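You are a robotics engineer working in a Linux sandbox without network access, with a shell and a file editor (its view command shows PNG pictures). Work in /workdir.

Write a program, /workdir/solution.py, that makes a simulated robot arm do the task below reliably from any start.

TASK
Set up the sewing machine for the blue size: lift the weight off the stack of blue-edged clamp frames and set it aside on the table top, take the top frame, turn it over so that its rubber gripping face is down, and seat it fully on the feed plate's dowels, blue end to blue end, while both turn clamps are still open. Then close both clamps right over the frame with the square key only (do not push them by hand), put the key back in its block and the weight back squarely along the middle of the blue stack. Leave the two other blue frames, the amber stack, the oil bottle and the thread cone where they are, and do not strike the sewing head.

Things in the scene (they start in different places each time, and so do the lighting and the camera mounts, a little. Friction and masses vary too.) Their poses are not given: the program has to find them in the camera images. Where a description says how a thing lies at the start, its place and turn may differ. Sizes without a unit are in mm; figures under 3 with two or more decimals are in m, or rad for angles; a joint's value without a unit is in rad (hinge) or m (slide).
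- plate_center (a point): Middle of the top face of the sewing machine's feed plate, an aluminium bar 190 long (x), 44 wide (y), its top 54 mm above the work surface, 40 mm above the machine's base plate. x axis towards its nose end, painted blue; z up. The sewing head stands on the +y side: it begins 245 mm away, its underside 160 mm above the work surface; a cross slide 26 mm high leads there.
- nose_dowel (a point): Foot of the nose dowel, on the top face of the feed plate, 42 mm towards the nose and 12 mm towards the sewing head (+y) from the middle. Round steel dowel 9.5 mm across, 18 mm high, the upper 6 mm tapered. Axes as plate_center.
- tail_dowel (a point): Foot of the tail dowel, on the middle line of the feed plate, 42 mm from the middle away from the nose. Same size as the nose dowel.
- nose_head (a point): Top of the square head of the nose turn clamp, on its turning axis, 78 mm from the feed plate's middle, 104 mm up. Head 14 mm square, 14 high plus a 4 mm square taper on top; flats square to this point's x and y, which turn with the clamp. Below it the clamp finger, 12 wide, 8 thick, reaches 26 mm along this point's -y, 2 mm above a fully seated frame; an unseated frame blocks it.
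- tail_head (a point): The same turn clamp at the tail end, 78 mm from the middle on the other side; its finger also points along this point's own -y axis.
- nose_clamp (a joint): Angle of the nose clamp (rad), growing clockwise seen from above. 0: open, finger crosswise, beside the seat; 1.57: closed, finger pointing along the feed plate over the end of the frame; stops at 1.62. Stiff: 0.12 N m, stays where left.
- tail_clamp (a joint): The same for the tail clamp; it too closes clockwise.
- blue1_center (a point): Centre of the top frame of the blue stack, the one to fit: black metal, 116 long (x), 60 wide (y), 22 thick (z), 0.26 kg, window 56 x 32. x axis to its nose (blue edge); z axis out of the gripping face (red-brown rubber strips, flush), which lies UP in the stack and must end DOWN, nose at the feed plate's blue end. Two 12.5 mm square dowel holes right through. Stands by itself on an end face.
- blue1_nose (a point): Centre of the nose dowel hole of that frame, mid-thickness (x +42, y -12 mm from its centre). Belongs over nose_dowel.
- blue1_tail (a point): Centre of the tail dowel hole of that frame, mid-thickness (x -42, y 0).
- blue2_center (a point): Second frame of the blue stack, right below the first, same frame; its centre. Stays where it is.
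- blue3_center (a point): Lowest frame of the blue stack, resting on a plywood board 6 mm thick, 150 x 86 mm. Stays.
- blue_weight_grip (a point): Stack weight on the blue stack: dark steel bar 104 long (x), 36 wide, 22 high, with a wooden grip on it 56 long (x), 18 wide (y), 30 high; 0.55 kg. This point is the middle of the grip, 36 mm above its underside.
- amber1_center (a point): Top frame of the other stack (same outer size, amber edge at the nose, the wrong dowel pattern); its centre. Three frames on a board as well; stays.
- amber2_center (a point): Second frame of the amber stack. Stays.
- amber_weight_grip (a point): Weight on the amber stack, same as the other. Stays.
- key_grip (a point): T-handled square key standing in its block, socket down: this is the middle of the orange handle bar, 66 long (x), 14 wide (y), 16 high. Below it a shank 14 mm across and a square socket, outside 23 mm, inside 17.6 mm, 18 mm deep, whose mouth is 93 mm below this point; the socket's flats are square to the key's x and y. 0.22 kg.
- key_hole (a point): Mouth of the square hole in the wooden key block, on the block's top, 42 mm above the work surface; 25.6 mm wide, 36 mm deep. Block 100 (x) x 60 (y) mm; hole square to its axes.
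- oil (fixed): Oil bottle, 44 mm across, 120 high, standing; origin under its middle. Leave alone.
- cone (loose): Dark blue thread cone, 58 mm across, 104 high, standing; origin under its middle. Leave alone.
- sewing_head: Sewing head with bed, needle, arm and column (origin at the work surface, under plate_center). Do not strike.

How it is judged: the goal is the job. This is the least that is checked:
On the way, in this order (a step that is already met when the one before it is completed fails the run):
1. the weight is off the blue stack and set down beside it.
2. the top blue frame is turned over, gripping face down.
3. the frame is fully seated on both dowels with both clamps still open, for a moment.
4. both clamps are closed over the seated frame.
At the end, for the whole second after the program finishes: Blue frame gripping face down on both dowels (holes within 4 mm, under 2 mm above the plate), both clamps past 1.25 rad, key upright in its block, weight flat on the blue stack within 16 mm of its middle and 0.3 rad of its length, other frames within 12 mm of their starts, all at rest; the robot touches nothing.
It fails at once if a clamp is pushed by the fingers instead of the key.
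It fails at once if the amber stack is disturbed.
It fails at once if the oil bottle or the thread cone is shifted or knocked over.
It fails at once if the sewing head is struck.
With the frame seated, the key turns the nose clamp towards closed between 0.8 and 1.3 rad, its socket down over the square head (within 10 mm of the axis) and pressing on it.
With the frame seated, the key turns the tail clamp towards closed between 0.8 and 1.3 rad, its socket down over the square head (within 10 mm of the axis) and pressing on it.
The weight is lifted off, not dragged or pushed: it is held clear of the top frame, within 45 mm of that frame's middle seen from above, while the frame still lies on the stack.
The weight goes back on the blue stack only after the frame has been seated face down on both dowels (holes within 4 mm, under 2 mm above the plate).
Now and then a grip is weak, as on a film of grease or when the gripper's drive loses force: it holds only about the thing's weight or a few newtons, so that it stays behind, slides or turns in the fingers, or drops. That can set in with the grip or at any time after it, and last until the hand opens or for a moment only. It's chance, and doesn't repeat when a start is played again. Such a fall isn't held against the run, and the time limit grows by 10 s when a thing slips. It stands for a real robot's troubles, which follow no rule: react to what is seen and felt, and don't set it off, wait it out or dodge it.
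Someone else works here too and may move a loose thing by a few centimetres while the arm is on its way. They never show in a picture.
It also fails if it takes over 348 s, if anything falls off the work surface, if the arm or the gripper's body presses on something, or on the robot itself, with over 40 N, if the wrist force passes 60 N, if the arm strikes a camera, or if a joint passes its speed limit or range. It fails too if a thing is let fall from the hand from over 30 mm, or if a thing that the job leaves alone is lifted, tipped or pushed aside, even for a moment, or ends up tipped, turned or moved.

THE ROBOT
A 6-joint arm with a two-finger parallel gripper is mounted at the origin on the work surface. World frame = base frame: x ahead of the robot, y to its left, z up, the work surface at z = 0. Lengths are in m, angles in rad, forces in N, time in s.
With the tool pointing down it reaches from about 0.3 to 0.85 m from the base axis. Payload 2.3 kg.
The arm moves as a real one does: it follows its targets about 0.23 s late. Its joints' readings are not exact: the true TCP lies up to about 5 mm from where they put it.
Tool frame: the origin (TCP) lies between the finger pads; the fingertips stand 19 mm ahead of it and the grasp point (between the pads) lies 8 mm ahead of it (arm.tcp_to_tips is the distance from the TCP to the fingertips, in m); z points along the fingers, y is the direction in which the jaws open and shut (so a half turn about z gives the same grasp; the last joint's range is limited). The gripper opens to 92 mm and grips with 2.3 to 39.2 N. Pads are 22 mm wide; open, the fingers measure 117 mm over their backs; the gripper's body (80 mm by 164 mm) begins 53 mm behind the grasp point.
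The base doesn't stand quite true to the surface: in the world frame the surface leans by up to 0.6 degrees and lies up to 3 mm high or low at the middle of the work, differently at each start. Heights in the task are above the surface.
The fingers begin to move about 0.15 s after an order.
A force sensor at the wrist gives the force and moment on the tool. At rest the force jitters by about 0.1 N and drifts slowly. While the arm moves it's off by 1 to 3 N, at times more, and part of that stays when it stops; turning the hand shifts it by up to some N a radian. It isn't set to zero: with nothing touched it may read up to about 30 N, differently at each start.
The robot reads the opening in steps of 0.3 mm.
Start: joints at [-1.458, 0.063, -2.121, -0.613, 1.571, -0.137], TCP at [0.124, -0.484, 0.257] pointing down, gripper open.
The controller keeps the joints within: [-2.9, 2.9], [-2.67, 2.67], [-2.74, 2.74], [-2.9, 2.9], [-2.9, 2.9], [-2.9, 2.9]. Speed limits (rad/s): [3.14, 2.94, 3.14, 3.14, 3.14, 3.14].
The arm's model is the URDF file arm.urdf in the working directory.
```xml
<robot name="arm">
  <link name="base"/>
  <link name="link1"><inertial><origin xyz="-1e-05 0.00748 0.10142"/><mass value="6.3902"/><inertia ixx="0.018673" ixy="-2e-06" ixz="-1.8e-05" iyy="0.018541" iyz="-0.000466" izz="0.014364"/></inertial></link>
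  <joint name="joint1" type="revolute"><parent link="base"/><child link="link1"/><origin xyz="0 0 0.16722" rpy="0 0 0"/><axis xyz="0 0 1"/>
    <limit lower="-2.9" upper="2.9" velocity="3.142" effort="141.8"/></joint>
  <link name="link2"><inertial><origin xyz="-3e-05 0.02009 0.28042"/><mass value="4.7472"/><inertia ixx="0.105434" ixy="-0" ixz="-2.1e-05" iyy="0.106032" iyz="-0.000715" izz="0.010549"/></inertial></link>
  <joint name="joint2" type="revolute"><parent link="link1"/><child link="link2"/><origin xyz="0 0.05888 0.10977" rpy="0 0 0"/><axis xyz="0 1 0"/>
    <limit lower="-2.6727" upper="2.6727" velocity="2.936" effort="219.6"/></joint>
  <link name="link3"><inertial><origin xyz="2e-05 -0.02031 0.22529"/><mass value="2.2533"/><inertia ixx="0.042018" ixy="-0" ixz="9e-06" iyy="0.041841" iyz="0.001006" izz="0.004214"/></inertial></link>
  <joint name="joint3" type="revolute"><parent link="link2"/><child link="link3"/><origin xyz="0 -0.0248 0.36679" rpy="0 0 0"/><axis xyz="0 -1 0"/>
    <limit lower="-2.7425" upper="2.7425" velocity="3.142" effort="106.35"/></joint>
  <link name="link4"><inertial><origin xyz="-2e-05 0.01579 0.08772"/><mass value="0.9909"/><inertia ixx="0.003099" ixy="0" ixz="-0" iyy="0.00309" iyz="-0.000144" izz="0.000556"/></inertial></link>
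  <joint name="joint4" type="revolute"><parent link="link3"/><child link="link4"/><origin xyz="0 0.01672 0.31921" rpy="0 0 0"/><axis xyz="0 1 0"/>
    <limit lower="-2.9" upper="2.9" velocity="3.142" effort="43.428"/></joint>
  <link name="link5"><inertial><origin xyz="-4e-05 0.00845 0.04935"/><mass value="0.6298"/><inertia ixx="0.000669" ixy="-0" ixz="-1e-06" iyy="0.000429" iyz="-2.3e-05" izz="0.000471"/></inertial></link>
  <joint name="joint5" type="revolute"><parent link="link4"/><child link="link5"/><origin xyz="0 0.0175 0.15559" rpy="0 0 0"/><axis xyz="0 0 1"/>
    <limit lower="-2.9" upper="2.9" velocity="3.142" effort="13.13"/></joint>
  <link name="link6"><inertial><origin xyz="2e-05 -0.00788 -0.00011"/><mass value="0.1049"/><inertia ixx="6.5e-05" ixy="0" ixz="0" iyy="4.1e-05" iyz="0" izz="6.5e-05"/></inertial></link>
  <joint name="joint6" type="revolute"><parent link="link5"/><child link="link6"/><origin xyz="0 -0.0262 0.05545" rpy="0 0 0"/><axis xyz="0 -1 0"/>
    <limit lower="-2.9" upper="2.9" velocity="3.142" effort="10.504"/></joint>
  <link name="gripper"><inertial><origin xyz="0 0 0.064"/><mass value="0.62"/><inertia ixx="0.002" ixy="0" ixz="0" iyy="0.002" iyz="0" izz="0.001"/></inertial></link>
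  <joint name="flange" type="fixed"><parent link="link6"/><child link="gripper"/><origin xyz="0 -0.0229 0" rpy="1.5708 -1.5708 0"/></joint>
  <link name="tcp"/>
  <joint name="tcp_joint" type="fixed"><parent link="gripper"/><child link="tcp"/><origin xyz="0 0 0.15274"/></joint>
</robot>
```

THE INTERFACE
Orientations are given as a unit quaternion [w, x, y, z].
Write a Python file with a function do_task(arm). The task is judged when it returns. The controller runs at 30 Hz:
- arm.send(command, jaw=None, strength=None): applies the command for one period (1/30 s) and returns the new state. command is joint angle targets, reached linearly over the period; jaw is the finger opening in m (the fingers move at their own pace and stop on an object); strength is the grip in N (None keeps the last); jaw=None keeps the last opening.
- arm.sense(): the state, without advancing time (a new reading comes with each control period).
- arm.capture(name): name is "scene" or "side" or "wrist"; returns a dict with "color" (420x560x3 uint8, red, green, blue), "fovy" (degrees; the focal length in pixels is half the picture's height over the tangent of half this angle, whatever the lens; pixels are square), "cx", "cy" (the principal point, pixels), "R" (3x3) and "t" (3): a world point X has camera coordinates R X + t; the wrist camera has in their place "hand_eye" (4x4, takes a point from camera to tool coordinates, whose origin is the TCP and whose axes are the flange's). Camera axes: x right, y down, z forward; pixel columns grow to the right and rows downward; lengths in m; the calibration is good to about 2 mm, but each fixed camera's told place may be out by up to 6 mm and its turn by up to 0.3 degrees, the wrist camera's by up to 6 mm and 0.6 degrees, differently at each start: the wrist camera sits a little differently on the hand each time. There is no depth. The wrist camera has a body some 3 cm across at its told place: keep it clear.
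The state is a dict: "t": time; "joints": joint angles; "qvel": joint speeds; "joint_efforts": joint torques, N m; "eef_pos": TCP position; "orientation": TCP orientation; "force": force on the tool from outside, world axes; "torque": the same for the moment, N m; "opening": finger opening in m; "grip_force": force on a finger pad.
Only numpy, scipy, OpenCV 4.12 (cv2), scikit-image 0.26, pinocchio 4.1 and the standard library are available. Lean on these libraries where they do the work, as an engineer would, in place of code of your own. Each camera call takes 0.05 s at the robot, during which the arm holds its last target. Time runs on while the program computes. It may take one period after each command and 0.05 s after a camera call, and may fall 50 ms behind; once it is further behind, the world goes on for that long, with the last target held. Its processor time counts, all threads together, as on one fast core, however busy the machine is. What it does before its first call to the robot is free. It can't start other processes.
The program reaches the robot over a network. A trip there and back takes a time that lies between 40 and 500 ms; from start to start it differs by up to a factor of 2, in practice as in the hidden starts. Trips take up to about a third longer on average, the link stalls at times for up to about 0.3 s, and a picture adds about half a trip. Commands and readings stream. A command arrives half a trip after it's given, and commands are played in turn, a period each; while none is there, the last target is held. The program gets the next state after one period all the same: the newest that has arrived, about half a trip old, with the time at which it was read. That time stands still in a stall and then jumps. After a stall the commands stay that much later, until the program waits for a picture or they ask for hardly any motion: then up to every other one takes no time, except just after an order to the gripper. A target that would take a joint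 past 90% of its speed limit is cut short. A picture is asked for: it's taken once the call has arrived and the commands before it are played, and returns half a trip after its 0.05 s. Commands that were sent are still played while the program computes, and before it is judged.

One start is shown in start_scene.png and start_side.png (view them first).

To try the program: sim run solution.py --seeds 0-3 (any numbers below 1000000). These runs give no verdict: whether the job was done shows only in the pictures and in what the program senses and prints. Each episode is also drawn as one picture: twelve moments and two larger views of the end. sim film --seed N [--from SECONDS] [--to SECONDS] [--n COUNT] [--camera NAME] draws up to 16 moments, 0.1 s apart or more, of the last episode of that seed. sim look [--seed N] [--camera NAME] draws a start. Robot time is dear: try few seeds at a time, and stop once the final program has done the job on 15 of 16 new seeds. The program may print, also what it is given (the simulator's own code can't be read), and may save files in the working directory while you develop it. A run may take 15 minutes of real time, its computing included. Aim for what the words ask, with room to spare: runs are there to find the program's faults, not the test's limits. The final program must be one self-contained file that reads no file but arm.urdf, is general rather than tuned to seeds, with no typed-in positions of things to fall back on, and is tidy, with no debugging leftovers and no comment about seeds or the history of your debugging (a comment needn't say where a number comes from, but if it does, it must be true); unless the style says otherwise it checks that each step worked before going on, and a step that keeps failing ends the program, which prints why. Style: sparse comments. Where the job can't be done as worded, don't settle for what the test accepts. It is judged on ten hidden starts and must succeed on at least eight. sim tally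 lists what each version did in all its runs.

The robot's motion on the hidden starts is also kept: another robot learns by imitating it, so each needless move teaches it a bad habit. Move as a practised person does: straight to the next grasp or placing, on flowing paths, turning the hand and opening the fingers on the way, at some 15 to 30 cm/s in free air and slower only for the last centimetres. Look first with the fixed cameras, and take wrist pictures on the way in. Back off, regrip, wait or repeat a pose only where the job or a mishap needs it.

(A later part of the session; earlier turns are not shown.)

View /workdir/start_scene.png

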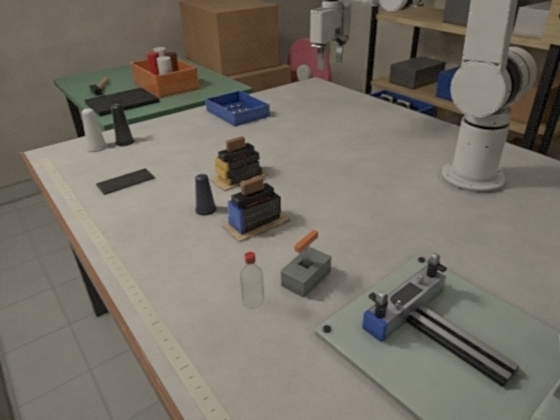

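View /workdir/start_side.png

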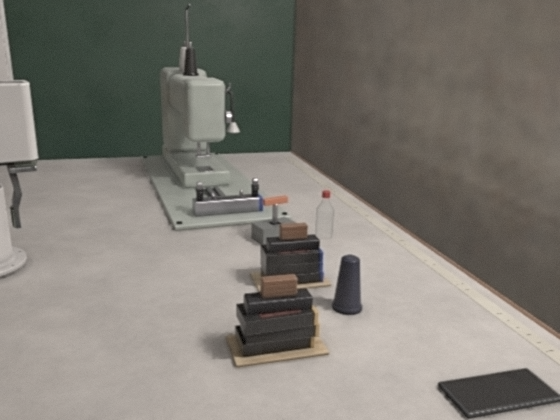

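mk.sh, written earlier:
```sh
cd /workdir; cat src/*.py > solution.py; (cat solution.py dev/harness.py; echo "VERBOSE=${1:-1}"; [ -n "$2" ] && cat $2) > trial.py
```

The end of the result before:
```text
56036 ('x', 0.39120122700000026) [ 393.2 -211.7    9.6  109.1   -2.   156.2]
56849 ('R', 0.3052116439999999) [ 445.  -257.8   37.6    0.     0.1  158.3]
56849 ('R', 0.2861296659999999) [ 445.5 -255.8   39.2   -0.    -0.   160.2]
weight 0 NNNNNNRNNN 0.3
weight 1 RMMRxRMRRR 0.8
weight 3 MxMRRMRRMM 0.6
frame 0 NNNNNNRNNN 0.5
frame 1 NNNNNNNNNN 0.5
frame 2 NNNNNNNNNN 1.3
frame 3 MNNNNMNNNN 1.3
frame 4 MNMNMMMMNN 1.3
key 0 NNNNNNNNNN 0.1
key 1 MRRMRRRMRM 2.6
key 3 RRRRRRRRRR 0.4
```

```bash
cd /workdir && cat > dev/t18.py <<'E'
from rd import *
j=job(views(load('56036')),8,'post');th=j.weight;T=j.pose(th);r=j.robot;names=['table']+[t.name for t in j.world.things]
for pair in pinches(th.shape,T,LOOSE['weight'].blocks):
    for g in pair:
        tool=T@g.tool;q=r.solve(tool);c=r.clearances([q],min(g.width+FINGER_ROOM,.092),None,[th])[0] if q is not None else np.zeros(1)
        print(show(g.tool),g.width,round(np.degrees(lean(tool))),j.reachable(th,T,g),names[c.argmin()],round(c.min()*1000,1),q is not None and q[5].round(1))
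E
python dev/t18.py
```

```text
[  0.   13.2  -0.6   0.   70.9 -90. ] 0.056 2 False frame -5.0 1.4
[  0.   13.2  -0.6   0.  -70.9  90. ] 0.056 2 False frame -5.0 -1.8
[ 41.3   8.  -25.   90.    0.   -2.1] 0.022 19 False table 0.0 False
[ 41.3   8.  -25.  -90.    0.  177.9] 0.022 19 False table -2.3 -0.2
[-40.6  11.  -25.   90.    0.   -2.1] 0.022 19 False table 0.0 False
[-40.6  11.  -25.  -90.    0.  177.9] 0.022 19 False frame -5.0 -0.1
[-38.   13.5 -25.   90.    0.  -20.1] 0.022 26 False table 0.0 False
[-38.   13.5 -25.  -90.    0.  159.9] 0.022 26 False table -2.2 -0.3
[  0.   16.5   0.9   0.   88.9 -90. ] 0.056 18 False frame -5.0 1.5
[  0.   16.5   0.9   0.  -88.9  90. ] 0.056 18 False frame -5.0 -1.7
[ 38.9  10.7 -25.   90.    0.   15.9] 0.022 26 False table 0.0 False
[  38.9   10.7  -25.   -90.     0.  -164.1] 0.022 26 False table -2.2 -0.0
[ 46.4  18.3 -25.   90.    0.  -38.1] 0.022 40 False table 0.0 False
[ 46.4  18.3 -25.  -90.    0.  141.9] 0.022 40 False table 0.0 False
[-35.7  15.3 -25.   90.    0.  -38.1] 0.022 40 False table -0.8 2.8
[-35.7  15.3 -25.  -90.    0.  141.9] 0.022 40 False table -0.8 -0.4
[  0.   16.2   3.4 180.   73.1  90. ] 0.056 36 False frame -5.0 1.6
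[  0.   16.2   3.4 180.  -73.1 -90. ] 0.056 36 False frame -5.0 -1.5
[ 36.9  15.6 -25.   90.    0.   33.9] 0.022 40 False table 0.0 False
[  36.9   15.6  -25.   -90.     0.  -146.1] 0.022 40 False frame -0.5 0.1
[-45.   18.6 -25.   90.    0.   33.9] 0.022 40 False table 0.0 False
[ -45.    18.6  -25.   -90.     0.  -146.1] 0.022 40 False blue stack -5.0 0.1
[ 48.1  16.5 -25.   90.    0.  -56.1] 0.022 56 False table 0.0 False
[ 48.1  16.5 -25.  -90.    0.  123.9] 0.022 56 False table 0.0 False
```

```bash
cd /workdir && PYTHONPATH=dev python - <<'E'
from ed import *
p='src/f_job.py'
edit(p,('"tool width")','"tool width opening")'),('FINGER_ROOM = 28 * MM\n',''),
('def grasps(point, jaws, approach, width):','def grasps(point, jaws, approach, width, room=28):'),
('Grasp(T, width * MM)','Grasp(T, width * MM, min((width + room) * MM, WIDE_OPEN))'),
('''np.concatenate([box_points(hand_boxes((width + 3) * MM), 5 * MM), BODY_POINTS])''','''np.concatenate([BODY_POINTS, *(box_points(hand_boxes((width + r) * MM), 5 * MM) for r in (3, 14))])'''),
('degrees), width)\n                on_face','degrees), width, 14)\n                on_face'),
('''        tool, opening = T @ grasp.tool, min(grasp.width + FINGER_ROOM, WIDE_OPEN)
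''','''        tool = T @ grasp.tool
'''),('backed_off(tool, d), opening,','backed_off(tool, d), grasp.opening,'),
('self.holding_at(goal), robot.width + FINGER_ROOM)','self.holding_at(goal), robot.grasp.opening)'),
('self.pose(thing) @ grasp.tool, min(grasp.width + FINGER_ROOM, WIDE_OPEN)','self.pose(thing) @ grasp.tool, grasp.opening'),
('robot.held, robot.width = thing, grasp.width','robot.held, robot.grasp = thing, grasp'),
('self.robot.width + FINGER_ROOM','self.robot.grasp.opening'),
('min(robot.width + FINGER_ROOM, WIDE_OPEN)','robot.grasp.opening'),
('robot.width + 4 * MM','robot.grasp.width + 4 * MM'),
('for rise in (0, 3, 6, 9, 12):','for rise in range(0, 17, 2):'))
edit('src/e_motion.py',('self.held, self.width, self.lost_at = None, 0.0, None','self.held = self.grasp = self.lost_at = None'),('< self.width - 4','< self.grasp.width - 4'),('opening = self.width if','opening = self.grasp.width if'))
edit('dev/fault.py',('w=r.width','w=r.grasp.width'))
E
grep -n "FINGER_ROOM\|\.width" src/e_motion.py src/f_job.py; python dev/t17.py
(cat dev/fault.py; echo "PLANS={'56036':[('park_weight',1.0,'drop'),('stand_frame',1.2,'drop'),('close_clamp',1.3,'drop')],'56849':[('stand_frame',2.0,'drop'),('return_key',1.2,'drop'),('return_weight',0.5,'drop')]}") > dev/x.py
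sh dev/mk.sh 0 dev/x.py; sim run trial.py --seeds 9-10
```

```text
src/e_motion.py:92:        if self.held and self.state["opening"] < self.grasp.width - 4 * MM:
src/e_motion.py:218:        opening = self.grasp.width if self.held else max(self.jaw, jaw or 0)
src/f_job.py:439:        if not robot.close(grasp.width, FIRM_GRIP if firmly else GRIP_FORCE[thing.name]):
src/f_job.py:550:        pried_open = robot.run(blend(robot.q, [leg]), lambda: robot.state["opening"] > robot.grasp.width + 4 * MM)
56036 ('x', 0.4940077230000002) [ 393.2 -211.7    9.6  109.1   -2.   156.2]
56849 ('R', 0.39789451600000003) [ 445.  -257.8   37.6    0.     0.1  158.3]
56849 ('R', 0.4379029809999997) [ 445.5 -255.8   39.2   -0.    -0.   160.2]
weight 0 NNNNNNRNNN 0.4
weight 1 RMMRxRMRRR 0.9
weight 3 MMMRRMRRMM 0.8
frame 0 NNNNNNRNNN 0.6
frame 1 NNNNNNNNNN 0.7
frame 2 NNNNNNNNNN 1.2
frame 3 MNNNNMNNNN 1.7
frame 4 MNMNMMMMNN 1.4
key 0 NNNNNNNNNN 0.1
key 1 MRRMRRRMRM 2.5
key 3 RRRRRRRRRR 0.6
seed 9: ran (106.27 s, 4.58 s of it while the program computed)
  peaks (forces smoothed over 0.04 s; joint_speed as a share of its limit): {'wrist_N': 22.71, 'joint_speed': 0.57}
  printed:
          v2 side feed plate 0.33 inn [ 0.  0.  0. -0.  0. -0.]
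    run 56036 survey cpu 1.44
      7.0 INJECT park_weight drop
      8.4 !! park weight: the weight slipped out of the fingers
     11.3 !! park weight: the weight cannot be taken in the usual way
     20.0 !! park weight: the weight cannot be taken in the usual way
     35.7 INJECT stand_frame drop
     36.9 !! stand frame: the frame slipped out of the fingers
          v16 side frame 0.52 inn [ 1.2  0.8  0.8 -0.1 -0.1  0.1]
          v19 wrist frame 0.50 inn [ -2.3   2.2  -1.7 -12.4  -0.1   0.2]
          v20 wrist feed plate 0.32 inn [ 0.  0.  0. -0.  0. -0.]
     59.6 !! seat frame: the feed plate is not to be made out
     62.9 !! seat frame: the frame stopped 10 mm above its place
          v24 wrist feed plate 0.26 inn [ 0.  0. -0. -0.  0. -0.]
     76.1 !! seat frame: the feed plate is not to be made out
          v25 wrist feed plate 0.26 inn [-0.  0.  0.  0.  0. -0.]
     77.5 !! seat frame: the feed plate is not to be made out
          v28 wrist feed plate 0.23 inn [ 0.  0.  0.  0.  0. -0.]
     90.1 !! seat frame: the feed plate is not to be made out
          v29 wrist feed plate 0.26 inn [0. 0. 0. 0. 0. 0.]
     91.5 !! seat frame: the feed plate is not to be made out
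          v32 wrist feed plate 0.21 inn [ 0.  0.  0. -0.  0. -0.]
    104.0 !! seat frame: the feed plate is not to be made out
    Stopped: 'seat frame' was tried 7 times: the feed plate is not to be made out
    park_weight@1.1 look_for_missing@8.4 park_weight@11.3 recover@11.3 park_weight@20.0 recover@20.0 stand_frame@29.8 look_for_missing@36.9 stand_frame@40.0 seat_frame@51.3 seat_frame@59.6 put_aside@62.9 seat_frame@69.1 seat_frame@76.1 put_aside@77.5 seat_frame@83.3 seat_frame@90.1 put_aside@91.5 seat_frame@97.2
    gaps [3.2, 3.2, -0.8, 10.0, -0.3, 0.2, 0.3] angles [0.0, 0.0]
seed 10: ran (137.43 s, 6.09 s of it while the program computed)
  peaks (forces smoothed over 0.04 s; joint_speed as a share of its limit): {'wrist_N': 17.65, 'joint_speed': 0.57}
  printed:
          v2 side feed plate 0.00 inn [-0. -0. -0.  0.  0.  0.]
    run 56849 survey cpu 1.52
     15.9 INJECT stand_frame drop
     17.4 !! stand frame: the frame slipped out of the fingers
     67.8 INJECT return_key drop
     68.9 !! return key: the key slipped out of the fingers
          v22 side key 0.38 inn [ 0.  0.  0. -0.  0. -0.]
     71.5 !! take key: the key cannot be taken in the usual way
    100.5 INJECT return_weight drop
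    101.7 !! return weight: the weight slipped out of the fingers
    104.2 !! return weight: the weight cannot be taken in the usual way
    113.0 !! return weight: the weight cannot be taken in the usual way
    park_weight@1.2 stand_frame@9.9 look_for_missing@17.4 stand_frame@20.8 seat_frame@32.2 take_key@43.8 close_clamp@48.3 close_clamp@57.4 return_key@66.6 look_for_missing@68.9 take_key@71.5 recover@71.5 take_key@83.6 return_key@88.7 return_weight@95.4 look_for_missing@101.7 return_weight@104.2 recover@104.2 return_weight@113.0 recover@113.0 return_weight@123.1
    gaps [4.6, 2.2, -0.3, -0.7, -3.5, 0.9, -6.5, 3.3, 0.8, 0.6] angles [1.56, 1.56]
seed 9 drawn, picture: /workdir/pics/film_39_9.png
seed 10 drawn, picture: /workdir/pics/film_39_10.png
2 run
```

```bash
cd /workdir && python dev/fits.py 56036 | grep -A40 "look_for_missing 36" | cut -c1-150;  python dev/two.py 56036:14,17,18,19,20,21
```

View /workdir/pics/z.png

View /workdir/pics/film_39_10.png

```text
look_for_missing 36.9
   14 39.2 frame 0.93 [ 475.8 -135.    10.9 -180.     0.    35.3] cam [-2.7 -1.5  1.7 -6.8 -1.7 -1.2] q6 1.44
   15 39.6 frame 0.76 [ 475.5 -135.3   10.9  180.    -0.    35.2] cam [-2.7 -1.5  1.7 -6.8 -1.8 -1.1] q6 1.44
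   16 40.0 frame 0.52 [ 475.9 -135.5   10.9  179.9   -0.    35.2] cam [-2.7 -1.5  1.7 -6.9 -1.9 -1.1] q6 1.44
stand_frame 40.0
   17 43.3 frame 0.91 [ 475.9 -136.7   10.9  179.9    0.    35.1] cam [-2.7 -1.5  1.7 -7.  -1.7 -1.1] q6 2.34
   18 48.4 frame 0.95 [ -3.7  -0.   17.7  -0.   25.5 180. ] cam [-2.7 -1.5  1.6 -7.1 -1.7 -1.1] q6 0.57
seat_frame 51.3
   19 54.6 frame 0.5 [ 432.9   -1.7   58.     1.1  -90.  -103.6] cam [-2.8 -1.5  1.7 -6.7 -1.2 -1.2] q6 -2.68
   20 59.6 frame 0.89 [10.  -0.3 14.  12.1 22.9  0.2] cam [-2.8 -1.5  1.7 -6.7 -1.1 -1.1] q6 0.11
   20 59.6 feed plate 0.32 [543.9 245.7  54.    0.    0.    3. ] cam [-2.8 -1.5  1.7 -6.7 -1.1 -1.1] q6 0.11
seat_frame 59.6
   21 61.0 frame 0.89 [10.  -0.4 14.  12.2 23.   0.2] cam [-2.8 -1.5  1.7 -6.7 -1.1 -1.1] q6 0.26
   21 61.0 feed plate 0.72 [544.8 243.8  54.   -0.    0.    3.2] cam [-2.6 -1.5  1.7 -6.7 -2.4 -1. ] q6 0.26
put_aside 62.9
   22 66.3 frame 0.87 [ 6.5 -0.2 10.3 16.3 32.3 -2. ] cam [-2.6 -1.5  1.7 -6.7 -2.4 -0.9] q6 2.49
seat_frame 69.1
   23 70.8 frame 0.88 [431.9  -0.5  58.   81.1 -90.    8.8] cam [-2.4 -1.5  1.7 -6.9 -3.4 -0.6] q6 2.38
   24 76.1 frame 0.93 [ 9.4 -0.  11.8 -0.1 23.8 -0.2] cam [-2.4 -1.5  1.7 -6.8 -3.4 -0.5] q6 0.11
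   24 76.1 feed plate 0.26 [544.8 243.8  54.   -0.    0.    3.2] cam [-2.4 -1.5  1.7 -6.8 -3.4 -0.5] q6 0.11
seat_frame 76.1
   25 77.5 frame 0.93 [ 9.4 -0.  11.7  0.  23.8 -0.1] cam [-2.4 -1.5  1.7 -6.8 -3.4 -0.5] q6 0.12
   25 77.5 feed plate 0.26 [544.8 243.8  54.   -0.    0.    3.2] cam [-2.4 -1.5  1.7 -6.8 -3.4 -0.5] q6 0.12
put_aside 77.5
   26 80.6 frame 0.91 [ 9.7 -0.  11.9 -0.2 24.1 -0.2] cam [-2.4 -1.5  1.7 -6.8 -3.4 -0.5] q6 2.21
seat_frame 83.3
   27 85.0 frame 0.9 [429.4 -52.1  58.   73.  -90.   10.5] cam [-2.3 -1.5  1.7 -7.  -3.7 -0.3] q6 2.38
   28 90.1 frame 0.93 [ 9.4 -0.  11.9  0.1 24.  -0.2] cam [-2.3 -1.5  1.7 -7.  -3.8 -0.2] q6 0.11
   28 90.1 feed plate 0.23 [544.7 243.8  54.   -0.    0.    3.1] cam [-2.3 -1.5  1.7 -7.  -3.8 -0.2] q6 0.11
seat_frame 90.1
   29 91.5 frame 0.93 [ 9.4 -0.  11.8  0.1 23.9 -0.1] cam [-2.3 -1.5  1.7 -7.  -3.8 -0.2] q6 0.12
   29 91.5 feed plate 0.26 [544.7 243.8  54.   -0.    0.    3.1] cam [-2.3 -1.5  1.7 -7.  -3.8 -0.2] q6 0.12
put_aside 91.5
   30 94.6 frame 0.92 [ 9.6 -0.  11.9  0.  24.3 -0.1] cam [-2.3 -1.5  1.7 -7.  -3.8 -0.2] q6 2.21
seat_frame 97.2
   31 98.9 frame 0.87 [429.  -52.   58.   76.8 -90.    6.2] cam [-2.3 -1.6  1.7 -7.  -4.  -0.1] q6 2.38
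   32 104.0 frame 0.94 [ 9.4 -0.  11.9  0.1 24.  -0.1] cam [-2.3 -1.6  1.7 -7.  -4.  -0.1] q6 0.11
   32 104.0 feed plate 0.21 [544.5 243.8  54.   -0.    0.    3.1] cam [-2.3 -1.6  1.7 -7.  -4.  -0.1] q6 0.11
```

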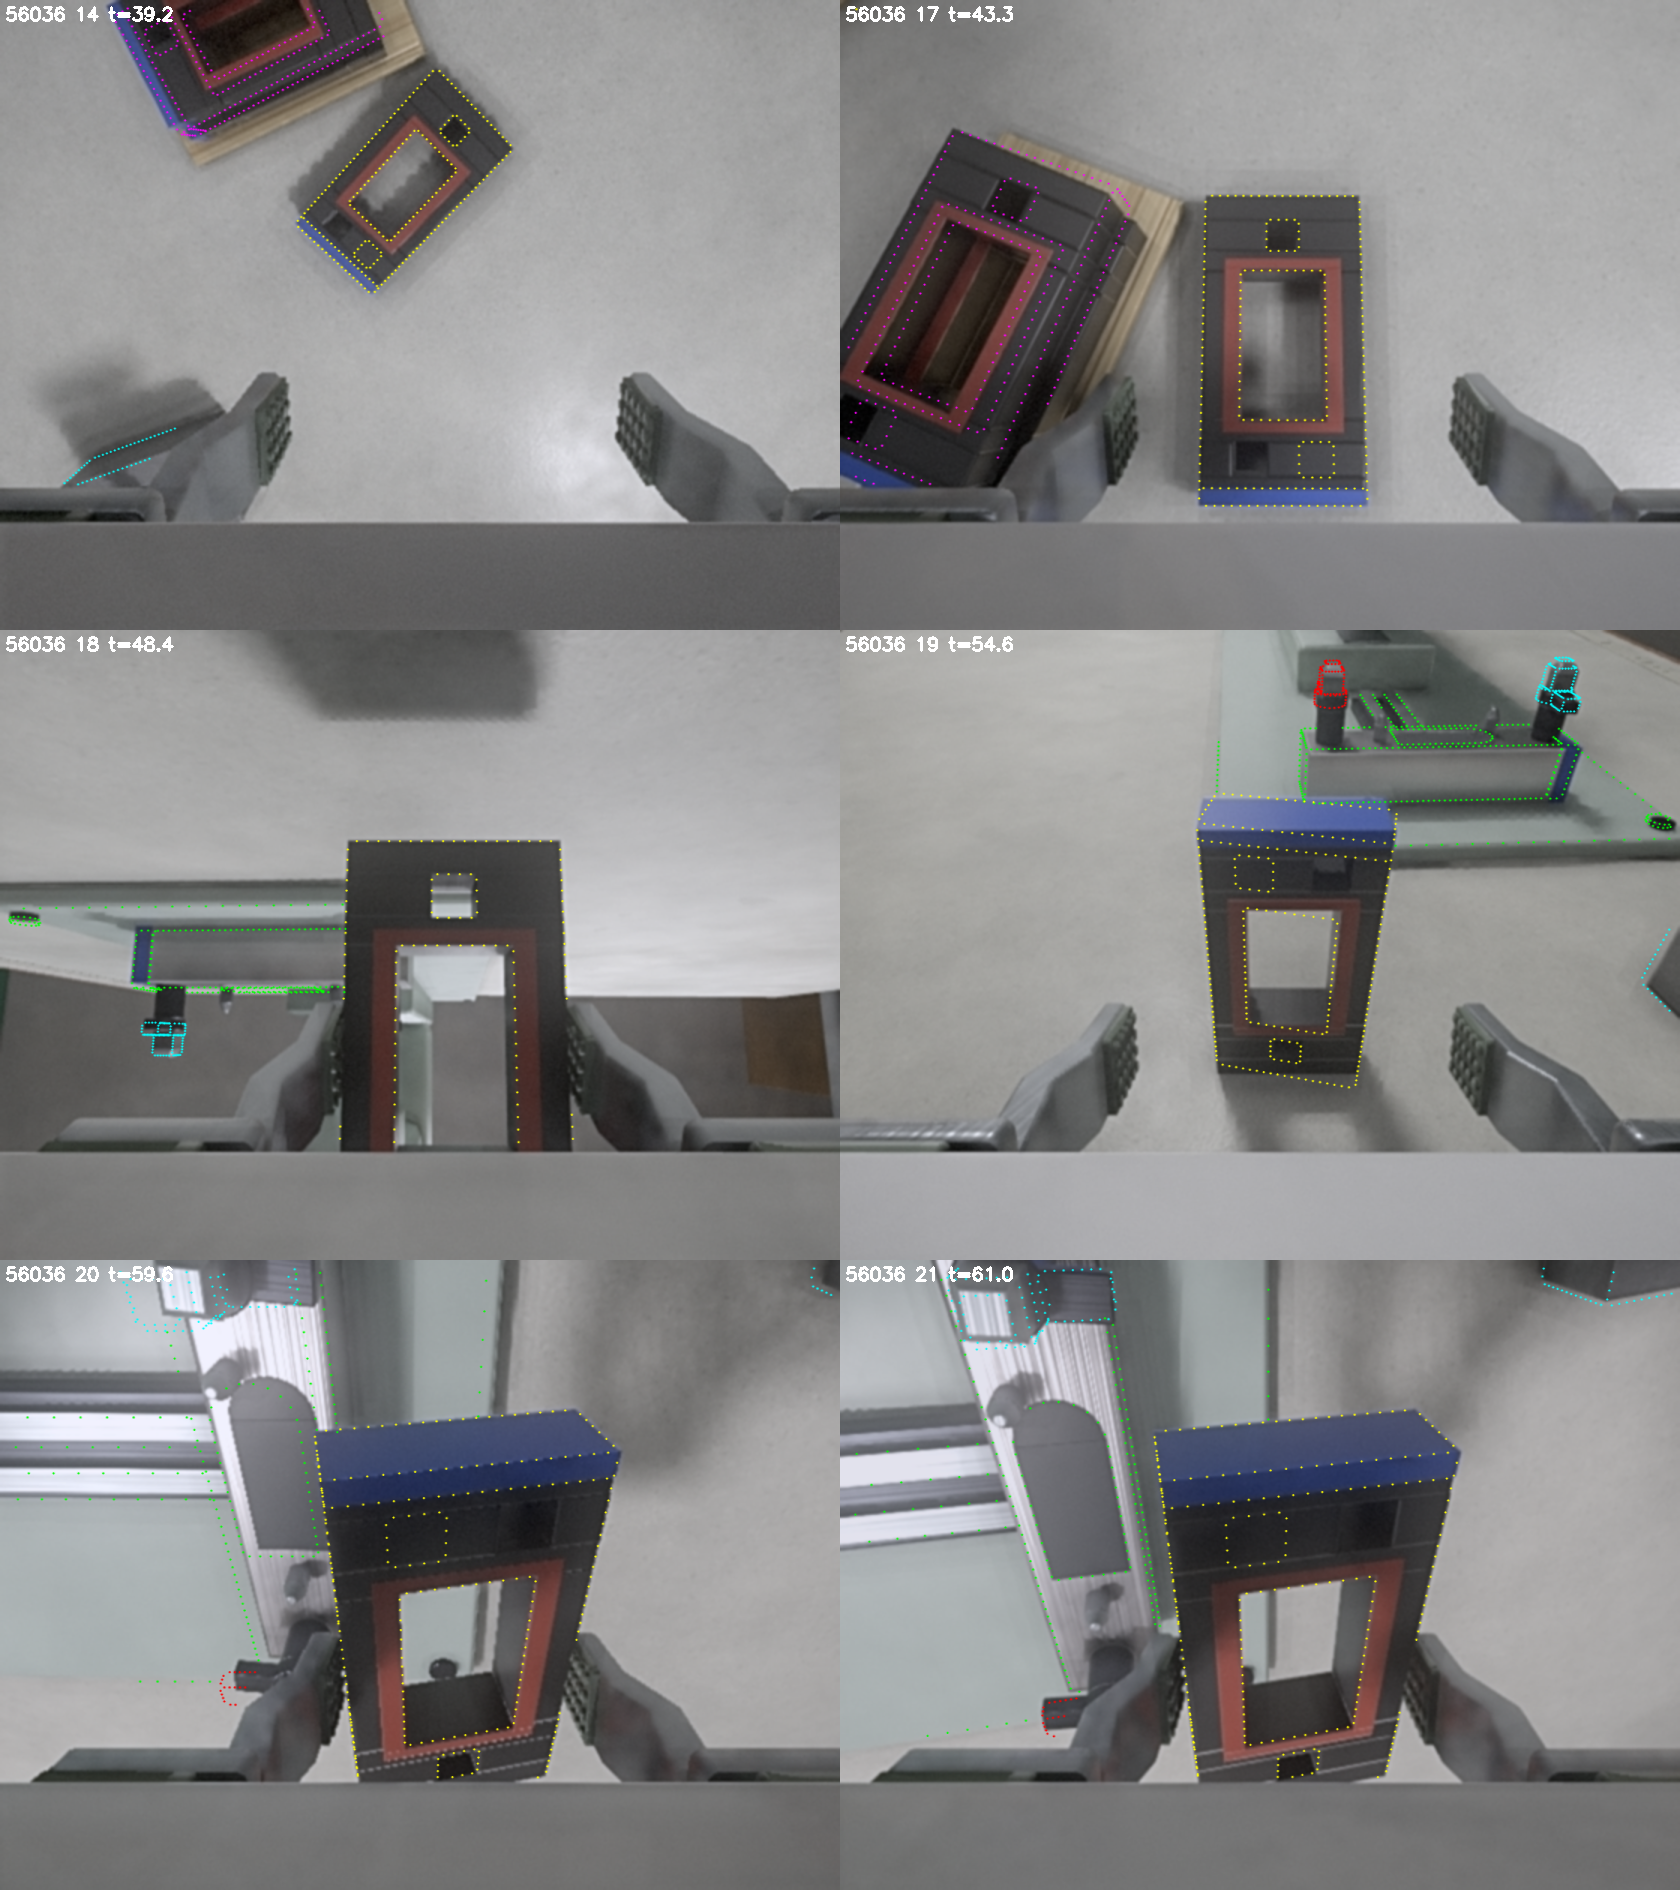

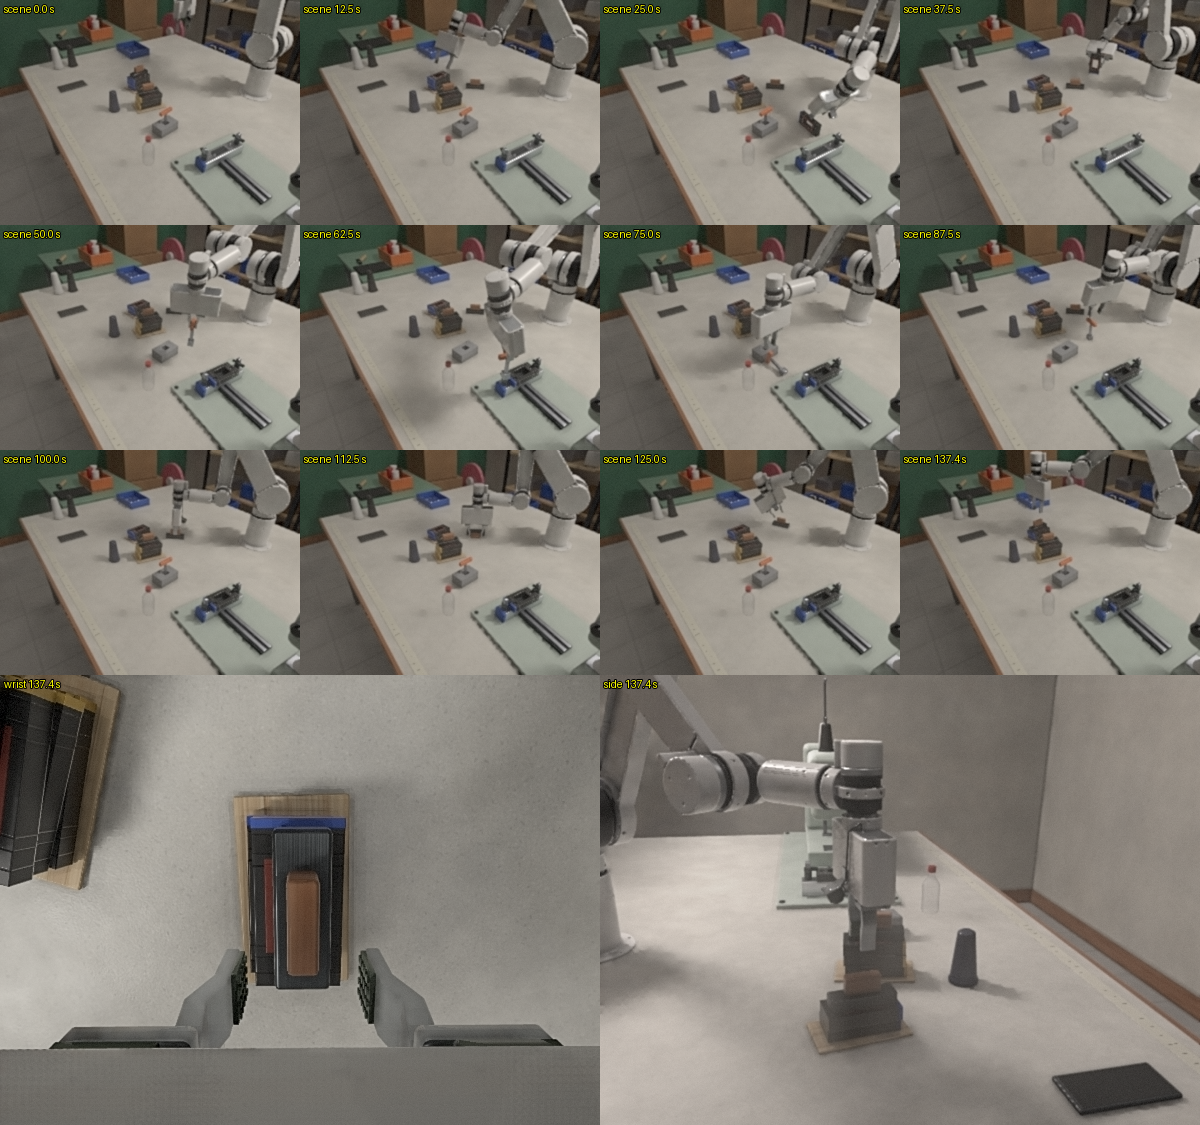

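```bash
cd /workdir && PYTHONPATH=dev python - <<'E'
from ed import *
p='src/f_job.py'
edit(p,('''        T = max(fits, key=lambda fit: fit[0])[1]
''','''        T = max(fits, key=lambda fit: fit[0])[1]
        if thing is self.frame:
            T = max(T, T @ rigid(turn=np.pi * EX), key=lambda T: sum(self.rubber_shows(view, T) for view in views))
'''),
('''    def track(self''','''    def rubber_shows(self, view, T):
        """Evidence that a frame at T has its rubber on the face it should, and none on the other."""
        M, evidence = inv(self.world.camera(view)) @ T, 0.0
        for face in (1, -1):
            X = carry(M, FRAME.spots[FRAME.colours == "red"] * [1, 1, face])
            pixels = np.maximum(-face * X @ M[:3, 2], 0) / norm(X, axis=1) ** 3
            pixels *= view.inside(view.project(X)) & ~hidden(X, self.world.blockers(view, [self.frame]))
            evidence += face * (sample(view.colour("red"), view.project(X)[None])[0] - 0.2) @ pixels
        return evidence

    def track(self'''),
('''            raise Mishap("the feed plate is not to be made out")
        self.expect_down(''','''            raise Mishap("the feed plate is not to be made out")
        if self.rubber_shows(view, self.pose(self.frame)) < 0:
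            self.world.put(self.frame, self.world.local(self.frame) @ rigid(turn=np.pi * EX), planar(MM, 0.01, MM), HAND)
            raise Mishap("the frame is the wrong way up")
        self.expect_down('''))
edit('src/c_vision.py',('''    support = found.mean() * ramp(colour_match(view, shape, M, blockers), 0.2, 0.5)
''','''    support = found.mean() * (1 if shape is PLATE else ramp(colour_match(view, shape, M, blockers), 0.2, 0.5))
'''))
E
cat > dev/t19.py <<'E'
from rd import *
for tag in sys.argv[1:]:
    R=load(tag);V=views(R);out=[]
    for r in R:
        if r[0]=='fit' and r[2]=='frame' and r[3]>.45:
            j=job(V,r[1],'post');out.append(f"{r[1]}:{j.rubber_shows(V[r[1]]['v'],j.world.pose(j.frame,V[r[1]]['v'].q)):.0f}")
    print(tag,*out)
V=views(load('56036'))
for k in (20,24,28,32):
    j=job(V,k,'post');print(k,j.track_machine(V[k]['v']),j.world.measure(V[k]['v'],j.plate))
E
python dev/t19.py 56036 56849 54293 56120 57542 54249 52054 56207 56443 53385
```

```text
56036 4:120 13:375 14:-218 15:-9 16:-0 17:-508 18:-739 19:-373 20:-721 21:-720 22:-550 23:-414 24:-746 25:-747 26:-749 27:-420 28:-738 29:-737 30:-745 31:-420 32:-745
56849 4:116 6:486 8:6 9:2 10:-0 11:0 12:0 13:122 14:166 16:62 18:8
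54293 4:74 6:512 7:747 8:126 9:254 10:253 11:128 12:191 14:63 16:-1
56120 4:115 6:512 7:698 8:128 9:193 11:64 13:23
57542 4:117 6:501 7:670 8:124 9:205 10:204 11:126 12:171 14:63 16:14 17:5
54249 4:96 6:529 7:778 8:131 9:207 11:65 13:19
52054 4:117 6:490 7:641 8:121 9:164 11:62 13:15
56207 4:87 6:524 7:762 8:128 9:196 11:65 13:19
56443 4:113 6:500 7:712 8:124 9:184 11:63 13:22
53385 4:73 6:508 7:751 8:126 9:203 11:63 13:4
20 True 0.8802816901408451
24 True 0.9020979020979021
28 True 0.8157894736842105
32 True 0.8571428571428571
```

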